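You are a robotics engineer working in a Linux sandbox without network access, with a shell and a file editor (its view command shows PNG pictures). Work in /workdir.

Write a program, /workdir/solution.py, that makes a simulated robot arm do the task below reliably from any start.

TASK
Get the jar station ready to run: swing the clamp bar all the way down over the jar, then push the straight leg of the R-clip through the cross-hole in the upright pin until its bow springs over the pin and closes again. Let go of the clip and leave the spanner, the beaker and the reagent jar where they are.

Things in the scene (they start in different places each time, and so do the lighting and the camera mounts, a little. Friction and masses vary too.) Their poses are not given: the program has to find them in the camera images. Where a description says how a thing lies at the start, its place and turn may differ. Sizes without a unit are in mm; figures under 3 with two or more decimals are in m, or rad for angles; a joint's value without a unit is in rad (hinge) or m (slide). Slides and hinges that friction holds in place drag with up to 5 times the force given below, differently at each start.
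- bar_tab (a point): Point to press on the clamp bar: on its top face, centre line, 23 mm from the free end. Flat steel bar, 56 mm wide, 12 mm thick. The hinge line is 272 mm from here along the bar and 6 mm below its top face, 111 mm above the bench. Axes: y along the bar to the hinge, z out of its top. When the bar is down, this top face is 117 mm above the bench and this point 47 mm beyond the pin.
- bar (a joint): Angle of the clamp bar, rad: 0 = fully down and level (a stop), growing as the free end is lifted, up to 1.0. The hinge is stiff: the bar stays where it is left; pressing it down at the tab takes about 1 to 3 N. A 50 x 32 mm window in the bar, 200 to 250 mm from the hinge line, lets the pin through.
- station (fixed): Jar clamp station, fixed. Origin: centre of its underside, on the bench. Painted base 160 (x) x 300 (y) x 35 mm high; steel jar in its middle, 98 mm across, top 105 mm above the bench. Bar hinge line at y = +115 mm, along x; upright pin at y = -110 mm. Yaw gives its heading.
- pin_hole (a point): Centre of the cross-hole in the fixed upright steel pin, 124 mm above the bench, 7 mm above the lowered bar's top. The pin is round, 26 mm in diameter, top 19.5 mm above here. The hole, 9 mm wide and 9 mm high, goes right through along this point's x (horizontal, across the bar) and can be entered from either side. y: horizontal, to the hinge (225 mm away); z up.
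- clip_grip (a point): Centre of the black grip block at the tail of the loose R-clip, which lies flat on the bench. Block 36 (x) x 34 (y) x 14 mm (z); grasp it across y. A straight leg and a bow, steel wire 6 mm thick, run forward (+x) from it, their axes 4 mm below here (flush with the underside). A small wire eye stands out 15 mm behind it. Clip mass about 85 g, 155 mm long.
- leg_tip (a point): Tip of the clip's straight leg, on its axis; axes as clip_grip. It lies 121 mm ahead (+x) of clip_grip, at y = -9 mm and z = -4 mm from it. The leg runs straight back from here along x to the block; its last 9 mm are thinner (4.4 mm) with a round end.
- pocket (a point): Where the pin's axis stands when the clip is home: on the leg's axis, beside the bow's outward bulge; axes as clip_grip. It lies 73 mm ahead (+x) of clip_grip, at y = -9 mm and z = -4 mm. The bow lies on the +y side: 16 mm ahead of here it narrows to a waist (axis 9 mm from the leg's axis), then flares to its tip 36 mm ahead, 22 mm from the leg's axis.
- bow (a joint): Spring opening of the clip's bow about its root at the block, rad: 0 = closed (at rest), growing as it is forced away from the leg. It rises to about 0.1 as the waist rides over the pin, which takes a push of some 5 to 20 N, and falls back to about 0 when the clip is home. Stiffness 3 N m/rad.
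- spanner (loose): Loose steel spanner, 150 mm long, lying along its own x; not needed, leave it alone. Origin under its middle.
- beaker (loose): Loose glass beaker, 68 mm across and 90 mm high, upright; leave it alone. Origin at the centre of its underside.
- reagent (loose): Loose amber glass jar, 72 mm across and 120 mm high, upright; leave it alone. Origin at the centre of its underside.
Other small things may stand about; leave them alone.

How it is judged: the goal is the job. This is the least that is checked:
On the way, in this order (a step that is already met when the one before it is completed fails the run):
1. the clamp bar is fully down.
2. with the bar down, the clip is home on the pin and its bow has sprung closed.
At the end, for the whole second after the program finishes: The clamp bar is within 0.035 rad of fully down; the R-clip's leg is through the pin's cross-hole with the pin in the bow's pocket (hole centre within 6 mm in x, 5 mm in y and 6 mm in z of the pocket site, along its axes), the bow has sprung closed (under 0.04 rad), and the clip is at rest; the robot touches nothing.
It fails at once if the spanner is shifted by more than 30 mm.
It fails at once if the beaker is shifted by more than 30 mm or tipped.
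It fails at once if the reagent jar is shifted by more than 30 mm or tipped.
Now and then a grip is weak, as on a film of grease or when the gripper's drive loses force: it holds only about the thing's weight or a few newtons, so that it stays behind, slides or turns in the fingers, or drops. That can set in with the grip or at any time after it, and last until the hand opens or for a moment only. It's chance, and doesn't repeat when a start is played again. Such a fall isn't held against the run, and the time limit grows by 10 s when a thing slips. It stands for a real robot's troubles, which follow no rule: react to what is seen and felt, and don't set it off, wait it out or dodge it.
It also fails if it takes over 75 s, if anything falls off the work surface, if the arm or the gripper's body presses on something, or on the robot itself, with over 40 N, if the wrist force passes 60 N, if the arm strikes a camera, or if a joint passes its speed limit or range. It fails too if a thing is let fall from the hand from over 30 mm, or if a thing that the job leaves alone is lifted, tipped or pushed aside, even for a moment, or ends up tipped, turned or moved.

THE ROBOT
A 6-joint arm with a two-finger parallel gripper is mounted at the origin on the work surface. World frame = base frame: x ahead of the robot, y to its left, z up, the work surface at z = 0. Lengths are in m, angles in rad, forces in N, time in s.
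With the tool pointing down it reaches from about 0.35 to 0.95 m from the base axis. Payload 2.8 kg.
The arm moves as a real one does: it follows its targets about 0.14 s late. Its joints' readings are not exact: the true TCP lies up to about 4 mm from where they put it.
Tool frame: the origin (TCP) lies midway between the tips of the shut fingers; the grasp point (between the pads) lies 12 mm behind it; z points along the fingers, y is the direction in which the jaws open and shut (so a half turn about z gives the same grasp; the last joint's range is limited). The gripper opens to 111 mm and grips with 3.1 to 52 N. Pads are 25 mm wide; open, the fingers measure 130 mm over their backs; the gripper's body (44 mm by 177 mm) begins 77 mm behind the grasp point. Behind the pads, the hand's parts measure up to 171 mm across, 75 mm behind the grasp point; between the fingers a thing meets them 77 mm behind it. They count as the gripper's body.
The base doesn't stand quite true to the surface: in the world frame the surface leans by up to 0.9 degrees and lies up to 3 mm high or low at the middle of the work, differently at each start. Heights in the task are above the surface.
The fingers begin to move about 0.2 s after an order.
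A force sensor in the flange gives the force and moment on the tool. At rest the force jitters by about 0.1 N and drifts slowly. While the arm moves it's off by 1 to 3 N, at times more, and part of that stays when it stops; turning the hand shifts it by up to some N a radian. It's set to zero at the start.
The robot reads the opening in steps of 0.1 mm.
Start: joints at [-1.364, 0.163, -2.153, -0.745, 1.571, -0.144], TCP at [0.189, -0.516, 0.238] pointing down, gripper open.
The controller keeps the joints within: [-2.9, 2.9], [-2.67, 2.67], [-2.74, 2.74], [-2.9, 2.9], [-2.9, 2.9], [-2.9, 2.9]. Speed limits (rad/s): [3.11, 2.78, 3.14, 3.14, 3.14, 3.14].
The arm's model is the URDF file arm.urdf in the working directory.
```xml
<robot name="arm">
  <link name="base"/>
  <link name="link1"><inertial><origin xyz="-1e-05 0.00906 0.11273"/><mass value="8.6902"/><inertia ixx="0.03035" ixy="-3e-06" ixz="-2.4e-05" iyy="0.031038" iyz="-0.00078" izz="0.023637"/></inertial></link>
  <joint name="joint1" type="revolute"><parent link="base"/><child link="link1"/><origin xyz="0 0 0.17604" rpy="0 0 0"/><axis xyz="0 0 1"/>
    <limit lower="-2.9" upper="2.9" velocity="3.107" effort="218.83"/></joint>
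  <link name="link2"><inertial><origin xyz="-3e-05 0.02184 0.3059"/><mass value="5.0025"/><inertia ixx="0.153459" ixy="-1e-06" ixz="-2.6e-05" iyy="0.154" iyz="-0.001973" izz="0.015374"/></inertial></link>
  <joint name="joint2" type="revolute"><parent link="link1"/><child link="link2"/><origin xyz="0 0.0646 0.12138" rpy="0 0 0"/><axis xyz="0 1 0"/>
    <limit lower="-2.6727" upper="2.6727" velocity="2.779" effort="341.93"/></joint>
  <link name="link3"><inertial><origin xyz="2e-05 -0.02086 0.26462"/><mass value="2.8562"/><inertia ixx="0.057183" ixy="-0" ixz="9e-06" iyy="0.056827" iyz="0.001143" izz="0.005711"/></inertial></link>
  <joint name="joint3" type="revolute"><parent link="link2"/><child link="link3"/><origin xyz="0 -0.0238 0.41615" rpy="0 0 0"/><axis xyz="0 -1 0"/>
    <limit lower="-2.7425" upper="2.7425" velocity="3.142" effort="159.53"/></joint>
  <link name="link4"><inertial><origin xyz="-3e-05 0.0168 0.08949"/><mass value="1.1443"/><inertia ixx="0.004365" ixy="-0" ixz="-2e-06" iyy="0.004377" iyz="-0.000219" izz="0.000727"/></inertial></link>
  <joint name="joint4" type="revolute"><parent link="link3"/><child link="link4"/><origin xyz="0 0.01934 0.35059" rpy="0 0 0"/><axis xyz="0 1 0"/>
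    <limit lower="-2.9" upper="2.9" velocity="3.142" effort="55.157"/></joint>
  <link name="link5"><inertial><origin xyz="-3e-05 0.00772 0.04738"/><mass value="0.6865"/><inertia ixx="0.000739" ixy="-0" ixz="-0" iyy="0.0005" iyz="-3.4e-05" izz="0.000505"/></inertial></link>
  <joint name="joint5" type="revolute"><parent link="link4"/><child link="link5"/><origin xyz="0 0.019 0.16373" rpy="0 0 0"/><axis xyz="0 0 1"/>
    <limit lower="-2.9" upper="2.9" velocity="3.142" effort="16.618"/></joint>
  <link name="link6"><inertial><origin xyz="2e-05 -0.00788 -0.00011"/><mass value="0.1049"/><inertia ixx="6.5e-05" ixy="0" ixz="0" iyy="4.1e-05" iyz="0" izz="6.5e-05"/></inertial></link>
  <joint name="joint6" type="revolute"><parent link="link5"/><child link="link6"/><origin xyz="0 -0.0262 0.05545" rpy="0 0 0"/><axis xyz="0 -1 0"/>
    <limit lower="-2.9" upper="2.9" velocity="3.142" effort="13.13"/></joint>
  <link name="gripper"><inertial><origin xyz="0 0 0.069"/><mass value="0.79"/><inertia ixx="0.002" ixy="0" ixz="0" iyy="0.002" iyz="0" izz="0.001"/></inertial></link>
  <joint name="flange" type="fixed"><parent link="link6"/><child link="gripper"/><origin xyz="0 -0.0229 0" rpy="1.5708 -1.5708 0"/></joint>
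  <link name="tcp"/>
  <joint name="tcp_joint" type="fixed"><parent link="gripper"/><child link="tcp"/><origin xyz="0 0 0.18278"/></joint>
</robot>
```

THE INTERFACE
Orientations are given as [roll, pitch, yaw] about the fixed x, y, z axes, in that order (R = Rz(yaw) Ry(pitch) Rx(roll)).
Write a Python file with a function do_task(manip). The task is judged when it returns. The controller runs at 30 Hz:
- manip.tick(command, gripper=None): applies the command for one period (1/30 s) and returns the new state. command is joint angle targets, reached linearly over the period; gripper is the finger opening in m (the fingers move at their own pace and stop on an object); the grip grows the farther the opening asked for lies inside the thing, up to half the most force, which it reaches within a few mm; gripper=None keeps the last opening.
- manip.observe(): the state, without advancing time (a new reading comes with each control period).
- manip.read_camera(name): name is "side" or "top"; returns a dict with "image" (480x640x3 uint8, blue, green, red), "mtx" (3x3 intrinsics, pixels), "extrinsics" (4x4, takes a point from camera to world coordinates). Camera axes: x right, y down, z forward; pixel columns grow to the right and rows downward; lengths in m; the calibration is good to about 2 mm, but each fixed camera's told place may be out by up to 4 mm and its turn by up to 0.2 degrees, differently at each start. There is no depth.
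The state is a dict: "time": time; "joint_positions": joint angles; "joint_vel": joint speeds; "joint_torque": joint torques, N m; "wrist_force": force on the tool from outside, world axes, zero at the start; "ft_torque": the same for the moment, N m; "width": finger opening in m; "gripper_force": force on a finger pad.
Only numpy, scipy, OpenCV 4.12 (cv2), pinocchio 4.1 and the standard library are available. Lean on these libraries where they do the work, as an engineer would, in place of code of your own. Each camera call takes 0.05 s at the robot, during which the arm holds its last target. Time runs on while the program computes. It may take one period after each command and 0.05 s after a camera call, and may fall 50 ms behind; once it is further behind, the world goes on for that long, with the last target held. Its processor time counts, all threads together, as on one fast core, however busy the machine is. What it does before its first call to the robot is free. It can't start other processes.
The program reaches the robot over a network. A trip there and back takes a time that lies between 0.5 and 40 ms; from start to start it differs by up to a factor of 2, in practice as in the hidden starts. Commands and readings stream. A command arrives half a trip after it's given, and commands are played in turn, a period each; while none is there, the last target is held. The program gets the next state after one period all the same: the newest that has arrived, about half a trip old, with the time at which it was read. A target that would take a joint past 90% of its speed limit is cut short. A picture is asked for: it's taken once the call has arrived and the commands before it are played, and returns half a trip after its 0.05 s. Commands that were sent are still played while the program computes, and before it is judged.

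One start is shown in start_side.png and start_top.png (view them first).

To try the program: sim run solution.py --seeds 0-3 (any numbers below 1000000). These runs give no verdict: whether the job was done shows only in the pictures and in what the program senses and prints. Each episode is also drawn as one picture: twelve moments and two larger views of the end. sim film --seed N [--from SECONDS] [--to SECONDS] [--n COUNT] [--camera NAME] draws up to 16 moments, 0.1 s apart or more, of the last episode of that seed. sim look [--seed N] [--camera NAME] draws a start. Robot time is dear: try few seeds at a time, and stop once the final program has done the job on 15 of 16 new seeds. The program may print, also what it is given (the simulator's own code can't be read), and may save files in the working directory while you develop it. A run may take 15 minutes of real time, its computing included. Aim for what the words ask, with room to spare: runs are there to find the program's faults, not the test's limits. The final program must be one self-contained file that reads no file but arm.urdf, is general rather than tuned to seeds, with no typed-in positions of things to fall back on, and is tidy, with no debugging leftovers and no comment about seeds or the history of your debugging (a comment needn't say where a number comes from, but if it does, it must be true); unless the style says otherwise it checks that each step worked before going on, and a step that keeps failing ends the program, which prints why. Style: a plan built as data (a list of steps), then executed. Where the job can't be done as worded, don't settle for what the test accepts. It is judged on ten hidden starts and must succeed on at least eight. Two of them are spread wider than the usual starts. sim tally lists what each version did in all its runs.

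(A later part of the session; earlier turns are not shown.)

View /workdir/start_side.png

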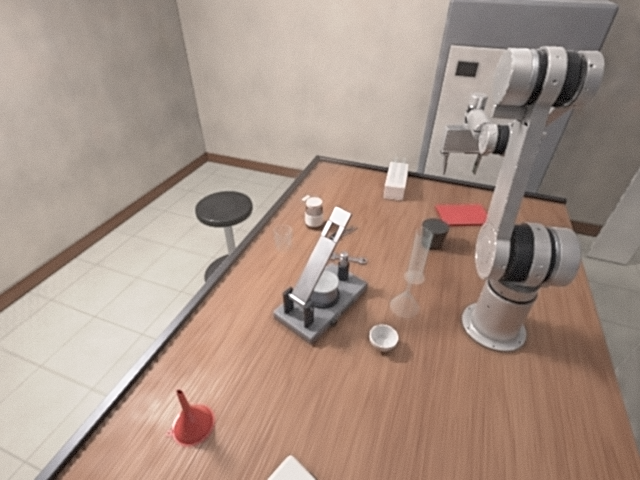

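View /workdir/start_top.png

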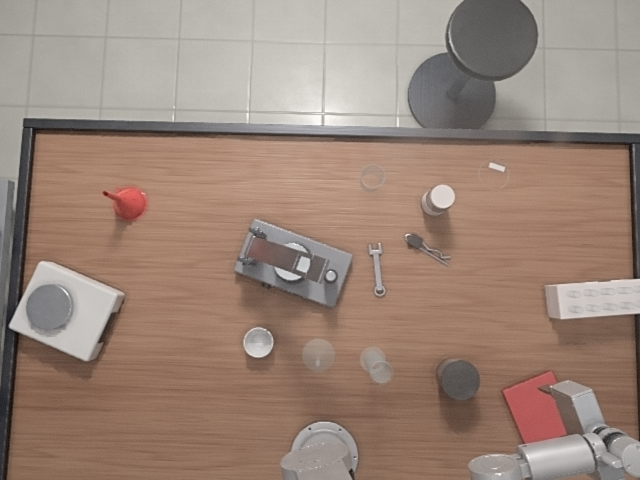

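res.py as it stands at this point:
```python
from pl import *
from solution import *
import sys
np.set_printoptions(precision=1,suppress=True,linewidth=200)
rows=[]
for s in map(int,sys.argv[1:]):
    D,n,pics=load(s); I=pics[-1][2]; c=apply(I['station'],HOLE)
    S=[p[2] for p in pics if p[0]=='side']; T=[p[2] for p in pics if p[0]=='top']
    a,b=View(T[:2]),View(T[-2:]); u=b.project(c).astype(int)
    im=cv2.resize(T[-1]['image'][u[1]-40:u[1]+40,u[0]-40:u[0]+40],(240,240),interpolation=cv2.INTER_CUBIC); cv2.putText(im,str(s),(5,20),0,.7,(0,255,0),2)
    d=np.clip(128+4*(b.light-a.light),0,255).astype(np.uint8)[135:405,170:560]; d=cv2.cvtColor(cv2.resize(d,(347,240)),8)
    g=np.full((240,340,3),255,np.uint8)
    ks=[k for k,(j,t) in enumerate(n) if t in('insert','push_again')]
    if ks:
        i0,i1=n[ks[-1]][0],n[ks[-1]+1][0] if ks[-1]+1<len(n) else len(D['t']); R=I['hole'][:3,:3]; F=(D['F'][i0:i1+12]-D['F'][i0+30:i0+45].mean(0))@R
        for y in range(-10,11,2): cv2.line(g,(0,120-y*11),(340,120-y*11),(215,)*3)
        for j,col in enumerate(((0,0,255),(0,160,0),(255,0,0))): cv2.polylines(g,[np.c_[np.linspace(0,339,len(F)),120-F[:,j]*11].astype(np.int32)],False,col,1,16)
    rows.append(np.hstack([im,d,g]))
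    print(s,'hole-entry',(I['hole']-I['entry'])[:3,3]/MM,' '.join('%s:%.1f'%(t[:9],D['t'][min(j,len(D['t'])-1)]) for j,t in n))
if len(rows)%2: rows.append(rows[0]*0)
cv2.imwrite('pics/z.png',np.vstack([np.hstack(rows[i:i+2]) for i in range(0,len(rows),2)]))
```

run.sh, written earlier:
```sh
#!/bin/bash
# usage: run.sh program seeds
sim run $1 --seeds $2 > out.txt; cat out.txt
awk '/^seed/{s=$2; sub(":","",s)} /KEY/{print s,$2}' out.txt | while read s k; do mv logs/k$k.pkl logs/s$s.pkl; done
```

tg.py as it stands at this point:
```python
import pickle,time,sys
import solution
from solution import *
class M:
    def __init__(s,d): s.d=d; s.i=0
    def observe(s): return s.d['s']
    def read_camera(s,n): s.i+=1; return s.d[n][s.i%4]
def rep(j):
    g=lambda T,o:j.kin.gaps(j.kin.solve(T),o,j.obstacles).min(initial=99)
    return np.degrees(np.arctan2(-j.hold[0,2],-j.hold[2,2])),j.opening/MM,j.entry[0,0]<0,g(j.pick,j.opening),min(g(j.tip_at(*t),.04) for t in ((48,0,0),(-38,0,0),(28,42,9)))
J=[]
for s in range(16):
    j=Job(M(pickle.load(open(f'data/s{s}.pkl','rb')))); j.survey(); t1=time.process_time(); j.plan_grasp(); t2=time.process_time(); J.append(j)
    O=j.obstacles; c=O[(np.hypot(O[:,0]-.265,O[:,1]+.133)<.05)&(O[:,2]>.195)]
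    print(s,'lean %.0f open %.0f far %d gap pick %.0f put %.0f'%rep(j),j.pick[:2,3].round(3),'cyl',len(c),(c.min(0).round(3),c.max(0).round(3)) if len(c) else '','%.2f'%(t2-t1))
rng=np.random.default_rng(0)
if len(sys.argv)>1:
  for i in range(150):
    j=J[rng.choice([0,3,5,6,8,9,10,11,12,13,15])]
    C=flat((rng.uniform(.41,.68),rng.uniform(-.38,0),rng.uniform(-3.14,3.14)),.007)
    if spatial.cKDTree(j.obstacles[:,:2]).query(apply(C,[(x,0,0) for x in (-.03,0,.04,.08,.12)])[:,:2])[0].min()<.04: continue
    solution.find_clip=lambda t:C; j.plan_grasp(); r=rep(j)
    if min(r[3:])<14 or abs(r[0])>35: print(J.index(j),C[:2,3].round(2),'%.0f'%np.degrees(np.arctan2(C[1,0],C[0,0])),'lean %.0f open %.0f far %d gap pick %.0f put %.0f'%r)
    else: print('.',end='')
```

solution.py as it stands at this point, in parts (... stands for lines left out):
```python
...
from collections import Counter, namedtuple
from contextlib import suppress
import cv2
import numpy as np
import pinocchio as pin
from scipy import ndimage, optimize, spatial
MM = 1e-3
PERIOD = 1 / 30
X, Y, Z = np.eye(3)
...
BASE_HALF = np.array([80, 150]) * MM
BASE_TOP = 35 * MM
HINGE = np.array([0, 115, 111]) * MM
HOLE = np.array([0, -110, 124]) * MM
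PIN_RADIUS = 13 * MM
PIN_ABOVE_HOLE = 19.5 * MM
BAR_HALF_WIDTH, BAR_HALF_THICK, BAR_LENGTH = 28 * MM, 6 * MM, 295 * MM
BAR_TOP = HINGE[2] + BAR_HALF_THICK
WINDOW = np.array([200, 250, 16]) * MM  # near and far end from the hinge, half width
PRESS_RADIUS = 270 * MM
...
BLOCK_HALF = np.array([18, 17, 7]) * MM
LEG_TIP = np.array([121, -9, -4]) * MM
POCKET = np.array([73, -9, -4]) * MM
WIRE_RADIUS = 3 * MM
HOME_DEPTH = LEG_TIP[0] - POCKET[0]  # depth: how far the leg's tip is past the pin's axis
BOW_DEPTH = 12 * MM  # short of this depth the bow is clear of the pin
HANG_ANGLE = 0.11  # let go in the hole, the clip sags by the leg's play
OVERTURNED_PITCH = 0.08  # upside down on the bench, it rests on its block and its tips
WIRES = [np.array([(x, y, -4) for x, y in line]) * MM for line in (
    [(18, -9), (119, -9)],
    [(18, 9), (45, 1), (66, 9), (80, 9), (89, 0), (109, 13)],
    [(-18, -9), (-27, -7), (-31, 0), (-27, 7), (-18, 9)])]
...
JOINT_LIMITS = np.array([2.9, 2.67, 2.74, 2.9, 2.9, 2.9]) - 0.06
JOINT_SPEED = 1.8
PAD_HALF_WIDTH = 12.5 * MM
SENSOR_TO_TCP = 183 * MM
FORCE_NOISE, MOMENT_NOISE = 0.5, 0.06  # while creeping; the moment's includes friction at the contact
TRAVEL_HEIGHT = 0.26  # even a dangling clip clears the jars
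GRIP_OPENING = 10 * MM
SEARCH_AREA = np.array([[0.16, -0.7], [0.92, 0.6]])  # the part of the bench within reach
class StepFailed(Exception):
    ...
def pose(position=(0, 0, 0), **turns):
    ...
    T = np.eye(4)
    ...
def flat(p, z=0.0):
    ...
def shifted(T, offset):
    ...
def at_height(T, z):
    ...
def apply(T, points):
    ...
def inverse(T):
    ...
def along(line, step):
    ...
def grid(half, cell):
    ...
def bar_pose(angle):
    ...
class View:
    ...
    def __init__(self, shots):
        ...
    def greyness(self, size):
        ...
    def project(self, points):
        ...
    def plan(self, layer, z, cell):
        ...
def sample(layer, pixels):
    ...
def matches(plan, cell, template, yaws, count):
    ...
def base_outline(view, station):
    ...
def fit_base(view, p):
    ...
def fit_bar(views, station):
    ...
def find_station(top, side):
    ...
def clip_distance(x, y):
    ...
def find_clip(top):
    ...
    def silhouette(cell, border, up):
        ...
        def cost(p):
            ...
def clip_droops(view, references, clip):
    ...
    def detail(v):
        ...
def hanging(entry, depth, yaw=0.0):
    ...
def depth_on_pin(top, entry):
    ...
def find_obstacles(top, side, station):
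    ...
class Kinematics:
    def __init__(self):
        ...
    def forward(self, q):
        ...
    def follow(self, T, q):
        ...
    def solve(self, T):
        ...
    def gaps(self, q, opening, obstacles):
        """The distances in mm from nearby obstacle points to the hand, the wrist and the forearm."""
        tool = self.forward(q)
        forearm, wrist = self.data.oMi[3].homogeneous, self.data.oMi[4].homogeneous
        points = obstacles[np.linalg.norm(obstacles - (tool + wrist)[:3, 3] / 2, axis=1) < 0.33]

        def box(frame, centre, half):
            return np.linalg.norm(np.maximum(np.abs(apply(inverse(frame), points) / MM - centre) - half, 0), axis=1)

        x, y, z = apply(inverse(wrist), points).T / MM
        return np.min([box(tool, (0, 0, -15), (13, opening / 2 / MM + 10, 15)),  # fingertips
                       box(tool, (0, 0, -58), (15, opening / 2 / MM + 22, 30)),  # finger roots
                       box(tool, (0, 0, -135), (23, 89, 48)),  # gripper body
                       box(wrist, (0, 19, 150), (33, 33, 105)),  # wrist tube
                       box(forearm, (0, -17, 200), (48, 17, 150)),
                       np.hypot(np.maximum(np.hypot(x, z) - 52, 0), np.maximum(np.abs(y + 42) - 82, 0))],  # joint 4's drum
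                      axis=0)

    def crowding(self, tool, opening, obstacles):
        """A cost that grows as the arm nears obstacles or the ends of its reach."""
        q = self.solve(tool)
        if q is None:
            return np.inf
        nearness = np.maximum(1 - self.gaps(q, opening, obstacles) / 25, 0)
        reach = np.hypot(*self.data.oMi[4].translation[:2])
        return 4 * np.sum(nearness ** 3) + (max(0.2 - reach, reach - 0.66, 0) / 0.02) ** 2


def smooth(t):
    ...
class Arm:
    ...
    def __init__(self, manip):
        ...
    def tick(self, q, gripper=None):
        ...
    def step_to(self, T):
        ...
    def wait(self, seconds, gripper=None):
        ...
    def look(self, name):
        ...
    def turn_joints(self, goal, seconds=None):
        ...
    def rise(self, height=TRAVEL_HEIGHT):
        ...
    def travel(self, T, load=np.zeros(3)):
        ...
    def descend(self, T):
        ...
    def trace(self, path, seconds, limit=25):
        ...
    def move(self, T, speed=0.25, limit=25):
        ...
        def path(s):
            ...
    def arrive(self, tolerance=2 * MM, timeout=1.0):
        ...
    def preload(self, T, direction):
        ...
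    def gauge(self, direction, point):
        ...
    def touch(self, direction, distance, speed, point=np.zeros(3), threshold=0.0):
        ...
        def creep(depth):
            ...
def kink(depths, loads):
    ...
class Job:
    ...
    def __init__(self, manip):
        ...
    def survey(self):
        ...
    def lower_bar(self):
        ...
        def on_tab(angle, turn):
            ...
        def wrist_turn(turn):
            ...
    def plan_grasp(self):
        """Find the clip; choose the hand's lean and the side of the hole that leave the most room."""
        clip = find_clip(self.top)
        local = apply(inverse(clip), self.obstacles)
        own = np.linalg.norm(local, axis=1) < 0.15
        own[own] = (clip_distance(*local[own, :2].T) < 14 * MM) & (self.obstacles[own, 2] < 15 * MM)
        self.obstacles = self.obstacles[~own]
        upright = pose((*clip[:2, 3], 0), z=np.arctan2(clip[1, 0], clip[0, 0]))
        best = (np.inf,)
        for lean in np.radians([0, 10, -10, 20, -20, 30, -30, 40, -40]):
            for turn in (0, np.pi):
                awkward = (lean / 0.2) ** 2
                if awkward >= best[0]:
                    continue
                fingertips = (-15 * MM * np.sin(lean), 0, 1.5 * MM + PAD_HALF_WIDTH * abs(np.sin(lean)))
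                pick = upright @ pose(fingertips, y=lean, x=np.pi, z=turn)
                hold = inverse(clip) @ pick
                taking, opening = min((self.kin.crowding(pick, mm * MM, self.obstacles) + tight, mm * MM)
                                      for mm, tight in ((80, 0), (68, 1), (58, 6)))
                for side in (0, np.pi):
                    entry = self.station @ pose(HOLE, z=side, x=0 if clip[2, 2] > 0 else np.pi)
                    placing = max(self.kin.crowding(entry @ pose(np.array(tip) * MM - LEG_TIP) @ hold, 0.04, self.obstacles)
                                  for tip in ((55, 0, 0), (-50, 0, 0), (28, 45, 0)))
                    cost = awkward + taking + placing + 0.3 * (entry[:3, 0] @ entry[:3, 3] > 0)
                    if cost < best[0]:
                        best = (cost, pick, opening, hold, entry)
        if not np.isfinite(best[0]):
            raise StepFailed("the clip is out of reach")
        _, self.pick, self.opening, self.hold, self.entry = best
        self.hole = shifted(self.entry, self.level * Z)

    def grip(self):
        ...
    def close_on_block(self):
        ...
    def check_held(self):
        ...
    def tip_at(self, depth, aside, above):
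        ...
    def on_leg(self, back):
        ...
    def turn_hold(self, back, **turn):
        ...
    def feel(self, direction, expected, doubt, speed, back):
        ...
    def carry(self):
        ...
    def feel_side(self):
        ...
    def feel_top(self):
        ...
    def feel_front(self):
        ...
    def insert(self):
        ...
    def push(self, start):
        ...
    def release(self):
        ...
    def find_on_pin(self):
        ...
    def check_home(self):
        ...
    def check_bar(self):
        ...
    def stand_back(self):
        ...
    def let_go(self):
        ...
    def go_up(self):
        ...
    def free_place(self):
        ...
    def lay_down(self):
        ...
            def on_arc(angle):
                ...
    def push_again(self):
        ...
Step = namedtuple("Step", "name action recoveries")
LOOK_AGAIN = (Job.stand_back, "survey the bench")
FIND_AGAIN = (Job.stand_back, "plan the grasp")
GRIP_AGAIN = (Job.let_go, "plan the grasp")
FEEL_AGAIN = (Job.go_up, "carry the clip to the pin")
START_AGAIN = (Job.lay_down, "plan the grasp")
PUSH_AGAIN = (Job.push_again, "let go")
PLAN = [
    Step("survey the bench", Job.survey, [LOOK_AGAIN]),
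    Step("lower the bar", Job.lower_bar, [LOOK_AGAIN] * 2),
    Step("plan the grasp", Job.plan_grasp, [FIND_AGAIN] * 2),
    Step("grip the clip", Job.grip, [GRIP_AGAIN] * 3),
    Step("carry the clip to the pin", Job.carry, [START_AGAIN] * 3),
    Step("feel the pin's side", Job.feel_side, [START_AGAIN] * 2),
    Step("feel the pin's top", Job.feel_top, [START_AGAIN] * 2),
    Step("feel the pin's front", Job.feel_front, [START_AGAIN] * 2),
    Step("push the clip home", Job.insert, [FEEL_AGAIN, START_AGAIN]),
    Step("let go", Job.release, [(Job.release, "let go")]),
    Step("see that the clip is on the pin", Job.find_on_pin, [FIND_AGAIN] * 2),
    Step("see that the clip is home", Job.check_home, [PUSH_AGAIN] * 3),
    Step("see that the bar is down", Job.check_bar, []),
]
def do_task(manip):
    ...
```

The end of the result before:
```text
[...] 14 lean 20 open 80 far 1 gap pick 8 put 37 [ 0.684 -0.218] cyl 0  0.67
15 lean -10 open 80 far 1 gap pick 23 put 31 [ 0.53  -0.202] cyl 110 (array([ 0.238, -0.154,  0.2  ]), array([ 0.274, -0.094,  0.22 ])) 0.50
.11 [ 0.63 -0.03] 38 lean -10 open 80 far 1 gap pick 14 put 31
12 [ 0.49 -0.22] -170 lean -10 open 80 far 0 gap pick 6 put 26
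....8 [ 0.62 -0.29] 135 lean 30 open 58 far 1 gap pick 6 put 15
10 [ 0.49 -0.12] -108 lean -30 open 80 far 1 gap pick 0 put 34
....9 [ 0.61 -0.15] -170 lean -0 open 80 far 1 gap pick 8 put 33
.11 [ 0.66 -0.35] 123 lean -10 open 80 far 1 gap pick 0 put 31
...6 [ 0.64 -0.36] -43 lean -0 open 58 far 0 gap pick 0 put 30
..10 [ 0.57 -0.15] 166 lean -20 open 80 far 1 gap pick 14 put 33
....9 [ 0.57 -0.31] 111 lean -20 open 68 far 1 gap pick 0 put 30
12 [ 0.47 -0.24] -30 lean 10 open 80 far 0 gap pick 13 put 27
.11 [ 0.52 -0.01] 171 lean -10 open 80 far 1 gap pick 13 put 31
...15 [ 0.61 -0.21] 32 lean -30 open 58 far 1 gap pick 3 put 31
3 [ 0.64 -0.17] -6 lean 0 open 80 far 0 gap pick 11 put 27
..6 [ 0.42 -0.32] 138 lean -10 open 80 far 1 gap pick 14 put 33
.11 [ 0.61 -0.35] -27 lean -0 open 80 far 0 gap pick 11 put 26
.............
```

```bash
cd /workdir; python3 - <<'E'
s=open('solution.py').read()
s=s.replace("return 4 * np.sum(nearness ** 3) +","return 3 * np.sum(nearness ** 3) + 60 * nearness.max(initial=0) ** 5 +")
s=s.replace("np.radians([0, 10, -10, 20, -20, 30, -30, 40, -40])","np.radians(sorted(range(-48, 49, 8), key=abs))")
s=s.replace("        points = obstacles[np.linalg.norm(obstacles - (tool + wrist)[:3, 3] / 2, axis=1) < 0.33]\n","        points = obstacles[np.linalg.norm(obstacles - (tool + wrist)[:3, 3] / 2, axis=1) < 0.3]\n")
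open('solution.py','w').write(s)
s=open('tg.py').read()
s=s.replace("J=[]","""def who(j,T,o):
    q=j.kin.solve(T); g=j.kin.gaps(q,o,j.obstacles); P=j.obstacles[np.linalg.norm(j.obstacles-(T+j.kin.data.oMi[4].homogeneous)[:3,3]/2,axis=1)<.3]; return P[g.argmin()].round(2)
def who2(j):
    r=rep(j); return (who(j,j.pick,j.opening) if r[3]<14 else '', who(j,j.tip_at(-38,0,0),.04) if r[4]<14 else '')
J=[]""").replace("'cyl',len(c),(c.min(0).round(3),c.max(0).round(3)) if len(c) else ''","*who2(j)").replace("put %.0f'%r)","put %.0f'%r,*who2(j))").replace("range(150)","range(300)").replace("<.04:","<.05:")
open('tg.py','w').write(s)
E
python3 tg.py mc
```

```text
0 lean -0 open 80 far 1 gap pick 35 put 33 [ 0.642 -0.097]   0.37
1 lean -8 open 80 far 0 gap pick 18 put 28 [ 0.484 -0.367]   0.42
2 lean -0 open 80 far 1 gap pick 55 put 32 [ 0.438 -0.245]   0.43
3 lean -0 open 80 far 1 gap pick 23 put 34 [ 0.571 -0.26 ]   0.49
4 lean -0 open 80 far 1 gap pick 20 put 32 [ 0.423 -0.16 ]   0.51
5 lean -8 open 80 far 1 gap pick 20 put 32 [ 0.643 -0.04 ]   0.49
6 lean 16 open 80 far 0 gap pick 28 put 32 [ 0.45  -0.238]   0.64
7 lean 0 open 80 far 1 gap pick 59 put 32 [ 0.566 -0.336]   0.43
8 lean 16 open 80 far 0 gap pick 12 put 27 [ 0.44  -0.069] [ 0.55 -0.03  0.12]  0.86
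9 lean -0 open 80 far 1 gap pick 12 put 33 [ 0.57  -0.191] [ 0.28 -0.14  0.22]  0.74
10 lean 40 open 80 far 0 gap pick 13 put 27 [ 0.493 -0.19 ] [ 0.29 -0.12  0.21]  1.05
11 lean -0 open 80 far 1 gap pick 55 put 32 [0.62  0.032]   0.30
12 lean -16 open 80 far 0 gap pick 12 put 17 [ 0.465 -0.267] [ 0.27 -0.15  0.22]  0.62
13 lean -0 open 80 far 1 gap pick 31 put 32 [ 0.656 -0.124]   0.29
14 lean 24 open 68 far 1 gap pick 11 put 37 [ 0.685 -0.218] [ 0.66 -0.27  0.01]  0.91
15 lean -8 open 80 far 1 gap pick 17 put 31 [ 0.53  -0.202]   0.51
11 [ 0.63 -0.03] 38 lean -8 open 80 far 1 gap pick 12 put 31 [ 0.71 -0.09  0.09] 
.....10 [ 0.49 -0.12] -108 lean 48 open 80 far 0 gap pick 0 put 25 [ 0.26 -0.16  0.21] 
..9 [ 0.61 -0.15] -170 lean -0 open 80 far 1 gap pick 8 put 33 [ 0.65 -0.24  0.15] 
.11 [ 0.66 -0.35] 123 lean 48 open 68 far 0 gap pick 1 put 23 [ 0.71 -0.27  0.09] 
.....10 [ 0.57 -0.15] 166 lean -16 open 80 far 1 gap pick 12 put 34 [ 0.59 -0.05  0.1 ] 
...9 [ 0.57 -0.31] 111 lean -24 open 68 far 1 gap pick 0 put 30 [ 0.66 -0.3   0.09] 
......3 [ 0.64 -0.17] -6 lean 8 open 80 far 0 gap pick 14 put 28 [ 0.69 -0.26  0.14] 
....11 [ 0.61 -0.35] -27 lean -0 open 80 far 0 gap pick 11 put 26 [ 0.59 -0.45  0.18] 
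..........12 [ 0.59 -0.28] 130 lean 16 open 80 far 0 gap pick 8 put 28 [ 0.29 -0.14  0.17] 
.5 [ 0.51 -0.15] 59 lean 40 open 80 far 0 gap pick 26 put 25  
...11 [ 0.51 -0.03] 91 lean -48 open 80 far 1 gap pick 10 put 33 [ 0.27 -0.15  0.22] 
..10 [ 0.63 -0.31] 126 lean -24 open 68 far 1 gap pick 4 put 33 [ 0.62 -0.44  0.16] 
.6 [ 0.62 -0.2 ] -133 lean -40 open 58 far 1 gap pick 2 put 34 [ 0.66 -0.24  0.04] 
.9 [ 0.59 -0.28] 92 lean 48 open 58 far 1 gap pick 1 put 29 [ 0.66 -0.23  0.09] 
.5 [ 0.54 -0.06] 9 lean 8 open 80 far 1 gap pick 0 put 35 [0.56 0.01 0.12] 
.13 [ 0.46 -0.37] 175 lean -16 open 68 far 1 gap pick 12 put 30 [ 0.45 -0.31  0.01] 
.5 [ 0.64 -0.33] 89 lean -40 open 58 far 1 gap pick 1 put 33 [ 0.72 -0.36  0.09] 
13 [ 0.5 -0.1] 124 lean -16 open 80 far 1 gap pick 13 put 30 [ 0.27 -0.15  0.22] 
.15 [ 0.66 -0.09] -109 lean 0 open 68 far 1 gap pick 13 put 33 [ 0.71 -0.1   0.01] 
.0 [ 0.41 -0.03] -94 lean 24 open 80 far 1 gap pick 4 put 37 [ 0.27 -0.01  0.21] 
..........15 [ 0.56 -0.19] 46 lean -0 open 80 far 1 gap pick 13 put 33 [ 0.65 -0.24  0.09] 
13 [ 0.52 -0.19] 62 lean 40 open 80 far 1 gap pick 17 put 34  
.12 [ 0.66 -0.12] -48 lean 8 open 80 far 0 gap pick 4 put 27 [ 0.75 -0.08  0.1 ] 
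..3 [ 0.64 -0.35] -42 lean 0 open 80 far 0 gap pick 0 put 27 [ 0.71 -0.3   0.09] 
9 [ 0.54 -0.21] 37 lean 8 open 80 far 1 gap pick 12 put 35 [ 0.64 -0.26  0.13] 
...6 [ 0.42 -0.31] -147 lean 32 open 80 far 0 gap pick 12 put 30 [ 0.23 -0.16  0.16]
```

```bash
cd /workdir; python3 - <<'E'
s=open('solution.py').read()
s=s.replace('''        if not np.isfinite(best[0]):
            raise StepFailed("the clip is out of reach")''','''        if best[0] > 1500:
            raise StepFailed("the clip is out of reach, or the arm would run into something")''')
open('solution.py','w').write(s)
E
cat solution.py wrap.py > dev.py; time ./run.sh dev.py 1,10,12,14,16-21 | grep -v -e KEY -e drawn -e printed; python3 res.py 1 10 12 14 16 17 18 19 20 21
```

View /workdir/pics/z.png

```text
seed 1: ran (59.14 s, 0.94 s of it while the program computed)
  peaks (forces smoothed over 0.04 s; joint_speed as a share of its limit): {'wrist_N': 23.03, 'joint_speed': 0.66}
      lean -8 open 80 far 0 up 1 level -1.1 [ 0.484 -0.367]
      feel_side 14.1  feel_side -1.2  feel_top 3.8  feel_front 4.936.8 s: could not push the clip home: the leg missed the hole
      feel_side -4.0  feel_top 2.6  feel_front -0.6Done: the bar is down and the clip is home (seen 2 mm from it).
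seed 10: ran (39.68 s, 1.14 s of it while the program computed)
  peaks (forces smoothed over 0.04 s; joint_speed as a share of its limit): {'wrist_N': 24.83, 'joint_speed': 0.63}
      lean 40 open 80 far 0 up 1 level 1.5 [ 0.493 -0.19 ]
      feel_side 2.3  feel_top -2.7  feel_front 3.6Done: the bar is down and the clip is home (seen 3 mm from it).
seed 12: ran (41.23 s, 1.23 s of it while the program computed)
  peaks (forces smoothed over 0.04 s; joint_speed as a share of its limit): {'wrist_N': 21.0, 'joint_speed': 0.66}
      lean -16 open 80 far 0 up 1 level 2.6 [ 0.465 -0.267]
      feel_side 5.4  feel_top -0.9  feel_front -0.2Done: the bar is down and the clip is home (seen 4 mm from it).
seed 14: ran (54.11 s, 1.39 s of it while the program computed)
  peaks (forces smoothed over 0.04 s; joint_speed as a share of its limit): {'wrist_N': 22.96, 'joint_speed': 0.42}
      lean 24 open 80 far 1 up 1 level -0.4 [ 0.685 -0.218]
      feel_side -2.1  feel_top 2.9  feel_front -1.230.8 s: could not push the clip home: the leg missed the hole
      feel_side -3.6  feel_top -0.0  feel_front -0.2Done: the bar is down and the clip is home (seen 2 mm from it).
seed 16: ran (67.18 s, 1.67 s of it while the program computed)
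  peaks (forces smoothed over 0.04 s; joint_speed as a share of its limit): {'wrist_N': 26.41, 'joint_speed': 0.66}
      lean 0 open 58 far 1 up 1 level 2.1 [ 0.462 -0.291]
      feel_side 4.9  feel_side -0.9  feel_top -2.3  feel_front -13.734.1 s: could not push the clip home: the leg missed the hole
      feel_side -2.8  feel_top 1.1  feel_front -0.454.9 s: could not see that the clip is home: the clip is 10 mm short of home
    65.3 s: could not see that the bar is down: the bar stands at 0.18 rad
    Giving up: there is nothing left to try for this step.
seed 17: ran (39.73 s, 1.08 s of it while the program computed)
  peaks (forces smoothed over 0.04 s; joint_speed as a share of its limit): {'wrist_N': 24.62, 'joint_speed': 0.41}
      lean -16 open 80 far 1 up 1 level 2.0 [ 0.447 -0.352]
      feel_side -9.0  feel_top -0.4  feel_front -3.037.7 s: could not see that the bar is down: the bar stands at 0.06 rad
    Giving up: there is nothing left to try for this step.
seed 18: ran (68.3 s, 1.37 s of it while the program computed)
  peaks (forces smoothed over 0.04 s; joint_speed as a share of its limit): {'wrist_N': 25.28, 'joint_speed': 0.46}
      lean 0 open 80 far 0 up 1 level 2.5 [ 0.485 -0.252]
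    19.0 s: could not carry the clip to the pin: the clip's block is not in the fingers (opening 10.0 mm)
      lean -0 open 80 far 0 up 1 level 2.5 [ 0.485 -0.249]
      feel_side 2.0  feel_top 0.1  feel_front 0.845.0 s: could not push the clip home: the leg missed the hole
      feel_side 2.2  feel_top 0.9  feel_front -0.2Done: the bar is down and the clip is home (seen 1 mm from it).
seed 19: ran (39.37 s, 0.9 s of it while the program computed)
  peaks (forces smoothed over 0.04 s; joint_speed as a share of its limit): {'wrist_N': 23.63, 'joint_speed': 0.65}
      lean -0 open 80 far 1 up 1 level 1.9 [ 0.592 -0.332]
      feel_side -9.3  feel_top -1.6  feel_front -12.3Done: the bar is down and the clip is home (seen 4 mm from it).
seed 20: ran (39.5 s, 1.09 s of it while the program computed)
  peaks (forces smoothed over 0.04 s; joint_speed as a share of its limit): {'wrist_N': 25.29, 'joint_speed': 0.64}
      lean 0 open 80 far 1 up 1 level 0.1 [ 0.503 -0.144]
      feel_side -0.3  feel_top -0.2  feel_front 7.1Done: the bar is down and the clip is home (seen 6 mm from it).
seed 21: ran (55.95 s, 1.53 s of it while the program computed)
  peaks (forces smoothed over 0.04 s; joint_speed as a share of its limit): {'wrist_N': 21.57, 'joint_speed': 0.65}
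      lean 16 open 80 far 1 up 1 level 0.5 [ 0.576 -0.048]
      feel_side -14.4  feel_top 3.0  feel_front -4.532.3 s: could not push the clip home: the leg missed the hole
      feel_side 5.3  feel_top 0.9  feel_front -0.4Done: the bar is down and the clip is home (seen 0 mm from it).
10 run
1 hole-entry [ 6.3 -7.7 -7.4] survey:0.5 lower_bar:0.5 plan_gras:8.6 grip:8.6 carry:17.4 feel_side:21.2 feel_top:27.4 feel_fron:30.9 insert:34.4 go_up:36.8 carry:37.6 feel_side:38.5 feel_top:41.8 feel_fron:44.9 insert:47.9 release:53.7 find_on_p:54.3 check_hom:57.1 check_bar:57.1
10 hole-entry [ 3.6 -2.3  4.2] survey:0.5 lower_bar:0.5 plan_gras:8.6 grip:8.6 carry:15.8 feel_side:18.3 feel_top:22.2 feel_fron:25.1 insert:28.4 release:34.4 find_on_p:35.0 check_hom:37.7 check_bar:37.7
12 hole-entry [-0.3 -5.4  3.5] survey:0.6 lower_bar:0.6 plan_gras:8.3 grip:8.3 carry:16.5 feel_side:20.1 feel_top:24.0 feel_fron:26.8 insert:29.9 release:35.9 find_on_p:36.5 check_hom:39.2 check_bar:39.2
14 hole-entry [ 4.  -4.3 -3.2] survey:0.8 lower_bar:0.8 plan_gras:9.6 grip:9.6 carry:15.7 feel_side:18.0 feel_top:21.4 feel_fron:24.7 insert:27.6 go_up:30.8 carry:31.6 feel_side:32.5 feel_top:36.6 feel_fron:39.4 insert:42.5 release:48.3 find_on_p:48.9 check_hom:52.0 check_bar:52.0
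16 hole-entry [13.9  2.6  3.4] survey:0.6 lower_bar:0.6 plan_gras:9.6 grip:9.6 carry:17.2 feel_side:20.7 feel_top:26.1 feel_fron:29.0 insert:31.2 go_up:34.1 carry:34.9 feel_side:35.9 feel_top:39.2 feel_fron:42.2 insert:45.3 release:51.2 find_on_p:51.9 check_hom:55.5 push_agai:55.5 release:61.7 find_on_p:62.3 check_hom:65.3 check_bar:65.3
17 hole-entry [ 3.7 -8.7  2.4] survey:0.4 lower_bar:0.4 plan_gras:8.8 grip:8.8 carry:16.3 feel_side:19.0 feel_top:22.1 feel_fron:25.1 insert:28.1 release:34.2 find_on_p:34.8 check_hom:37.7 check_bar:37.7
18 hole-entry [ 0.8 -4.1  1.4] survey:0.5 lower_bar:0.5 plan_gras:9.0 grip:9.0 carry:16.5 lay_down:19.0 plan_gras:22.7 grip:22.7 carry:29.3 feel_side:31.8 feel_top:35.4 feel_fron:38.4 insert:41.5 go_up:45.0 carry:45.8 feel_side:46.7 feel_top:50.4 feel_fron:53.4 insert:56.5 release:62.6 find_on_p:63.2 check_hom:66.3 check_bar:66.3
19 hole-entry [12.9 -8.4  3.5] survey:0.6 lower_bar:0.6 plan_gras:8.7 grip:8.7 carry:17.1 feel_side:19.8 feel_top:22.8 feel_fron:25.4 insert:27.8 release:33.7 find_on_p:34.3 check_hom:37.5 check_bar:37.5
20 hole-entry [-7.   0.7  0.3] survey:0.8 lower_bar:0.8 plan_gras:8.7 grip:8.7 carry:15.7 feel_side:18.2 feel_top:21.7 feel_fron:24.4 insert:28.0 release:34.1 find_on_p:34.7 check_hom:37.6 check_bar:37.6
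21 hole-entry [ 5.1 -9.  -3.4] survey:0.6 lower_bar:0.6 plan_gras:9.4 grip:9.4 carry:16.9 feel_side:19.9 feel_top:22.6 feel_fron:26.0 insert:28.8 go_up:32.3 carry:33.1 feel_side:34.0 feel_top:37.9 feel_fron:41.1 insert:44.1 release:50.5 find_on_p:51.1 check_hom:54.0 check_bar:54.0

real	5m41.718s
user	0m0.092s
sys	0m0.041s
```

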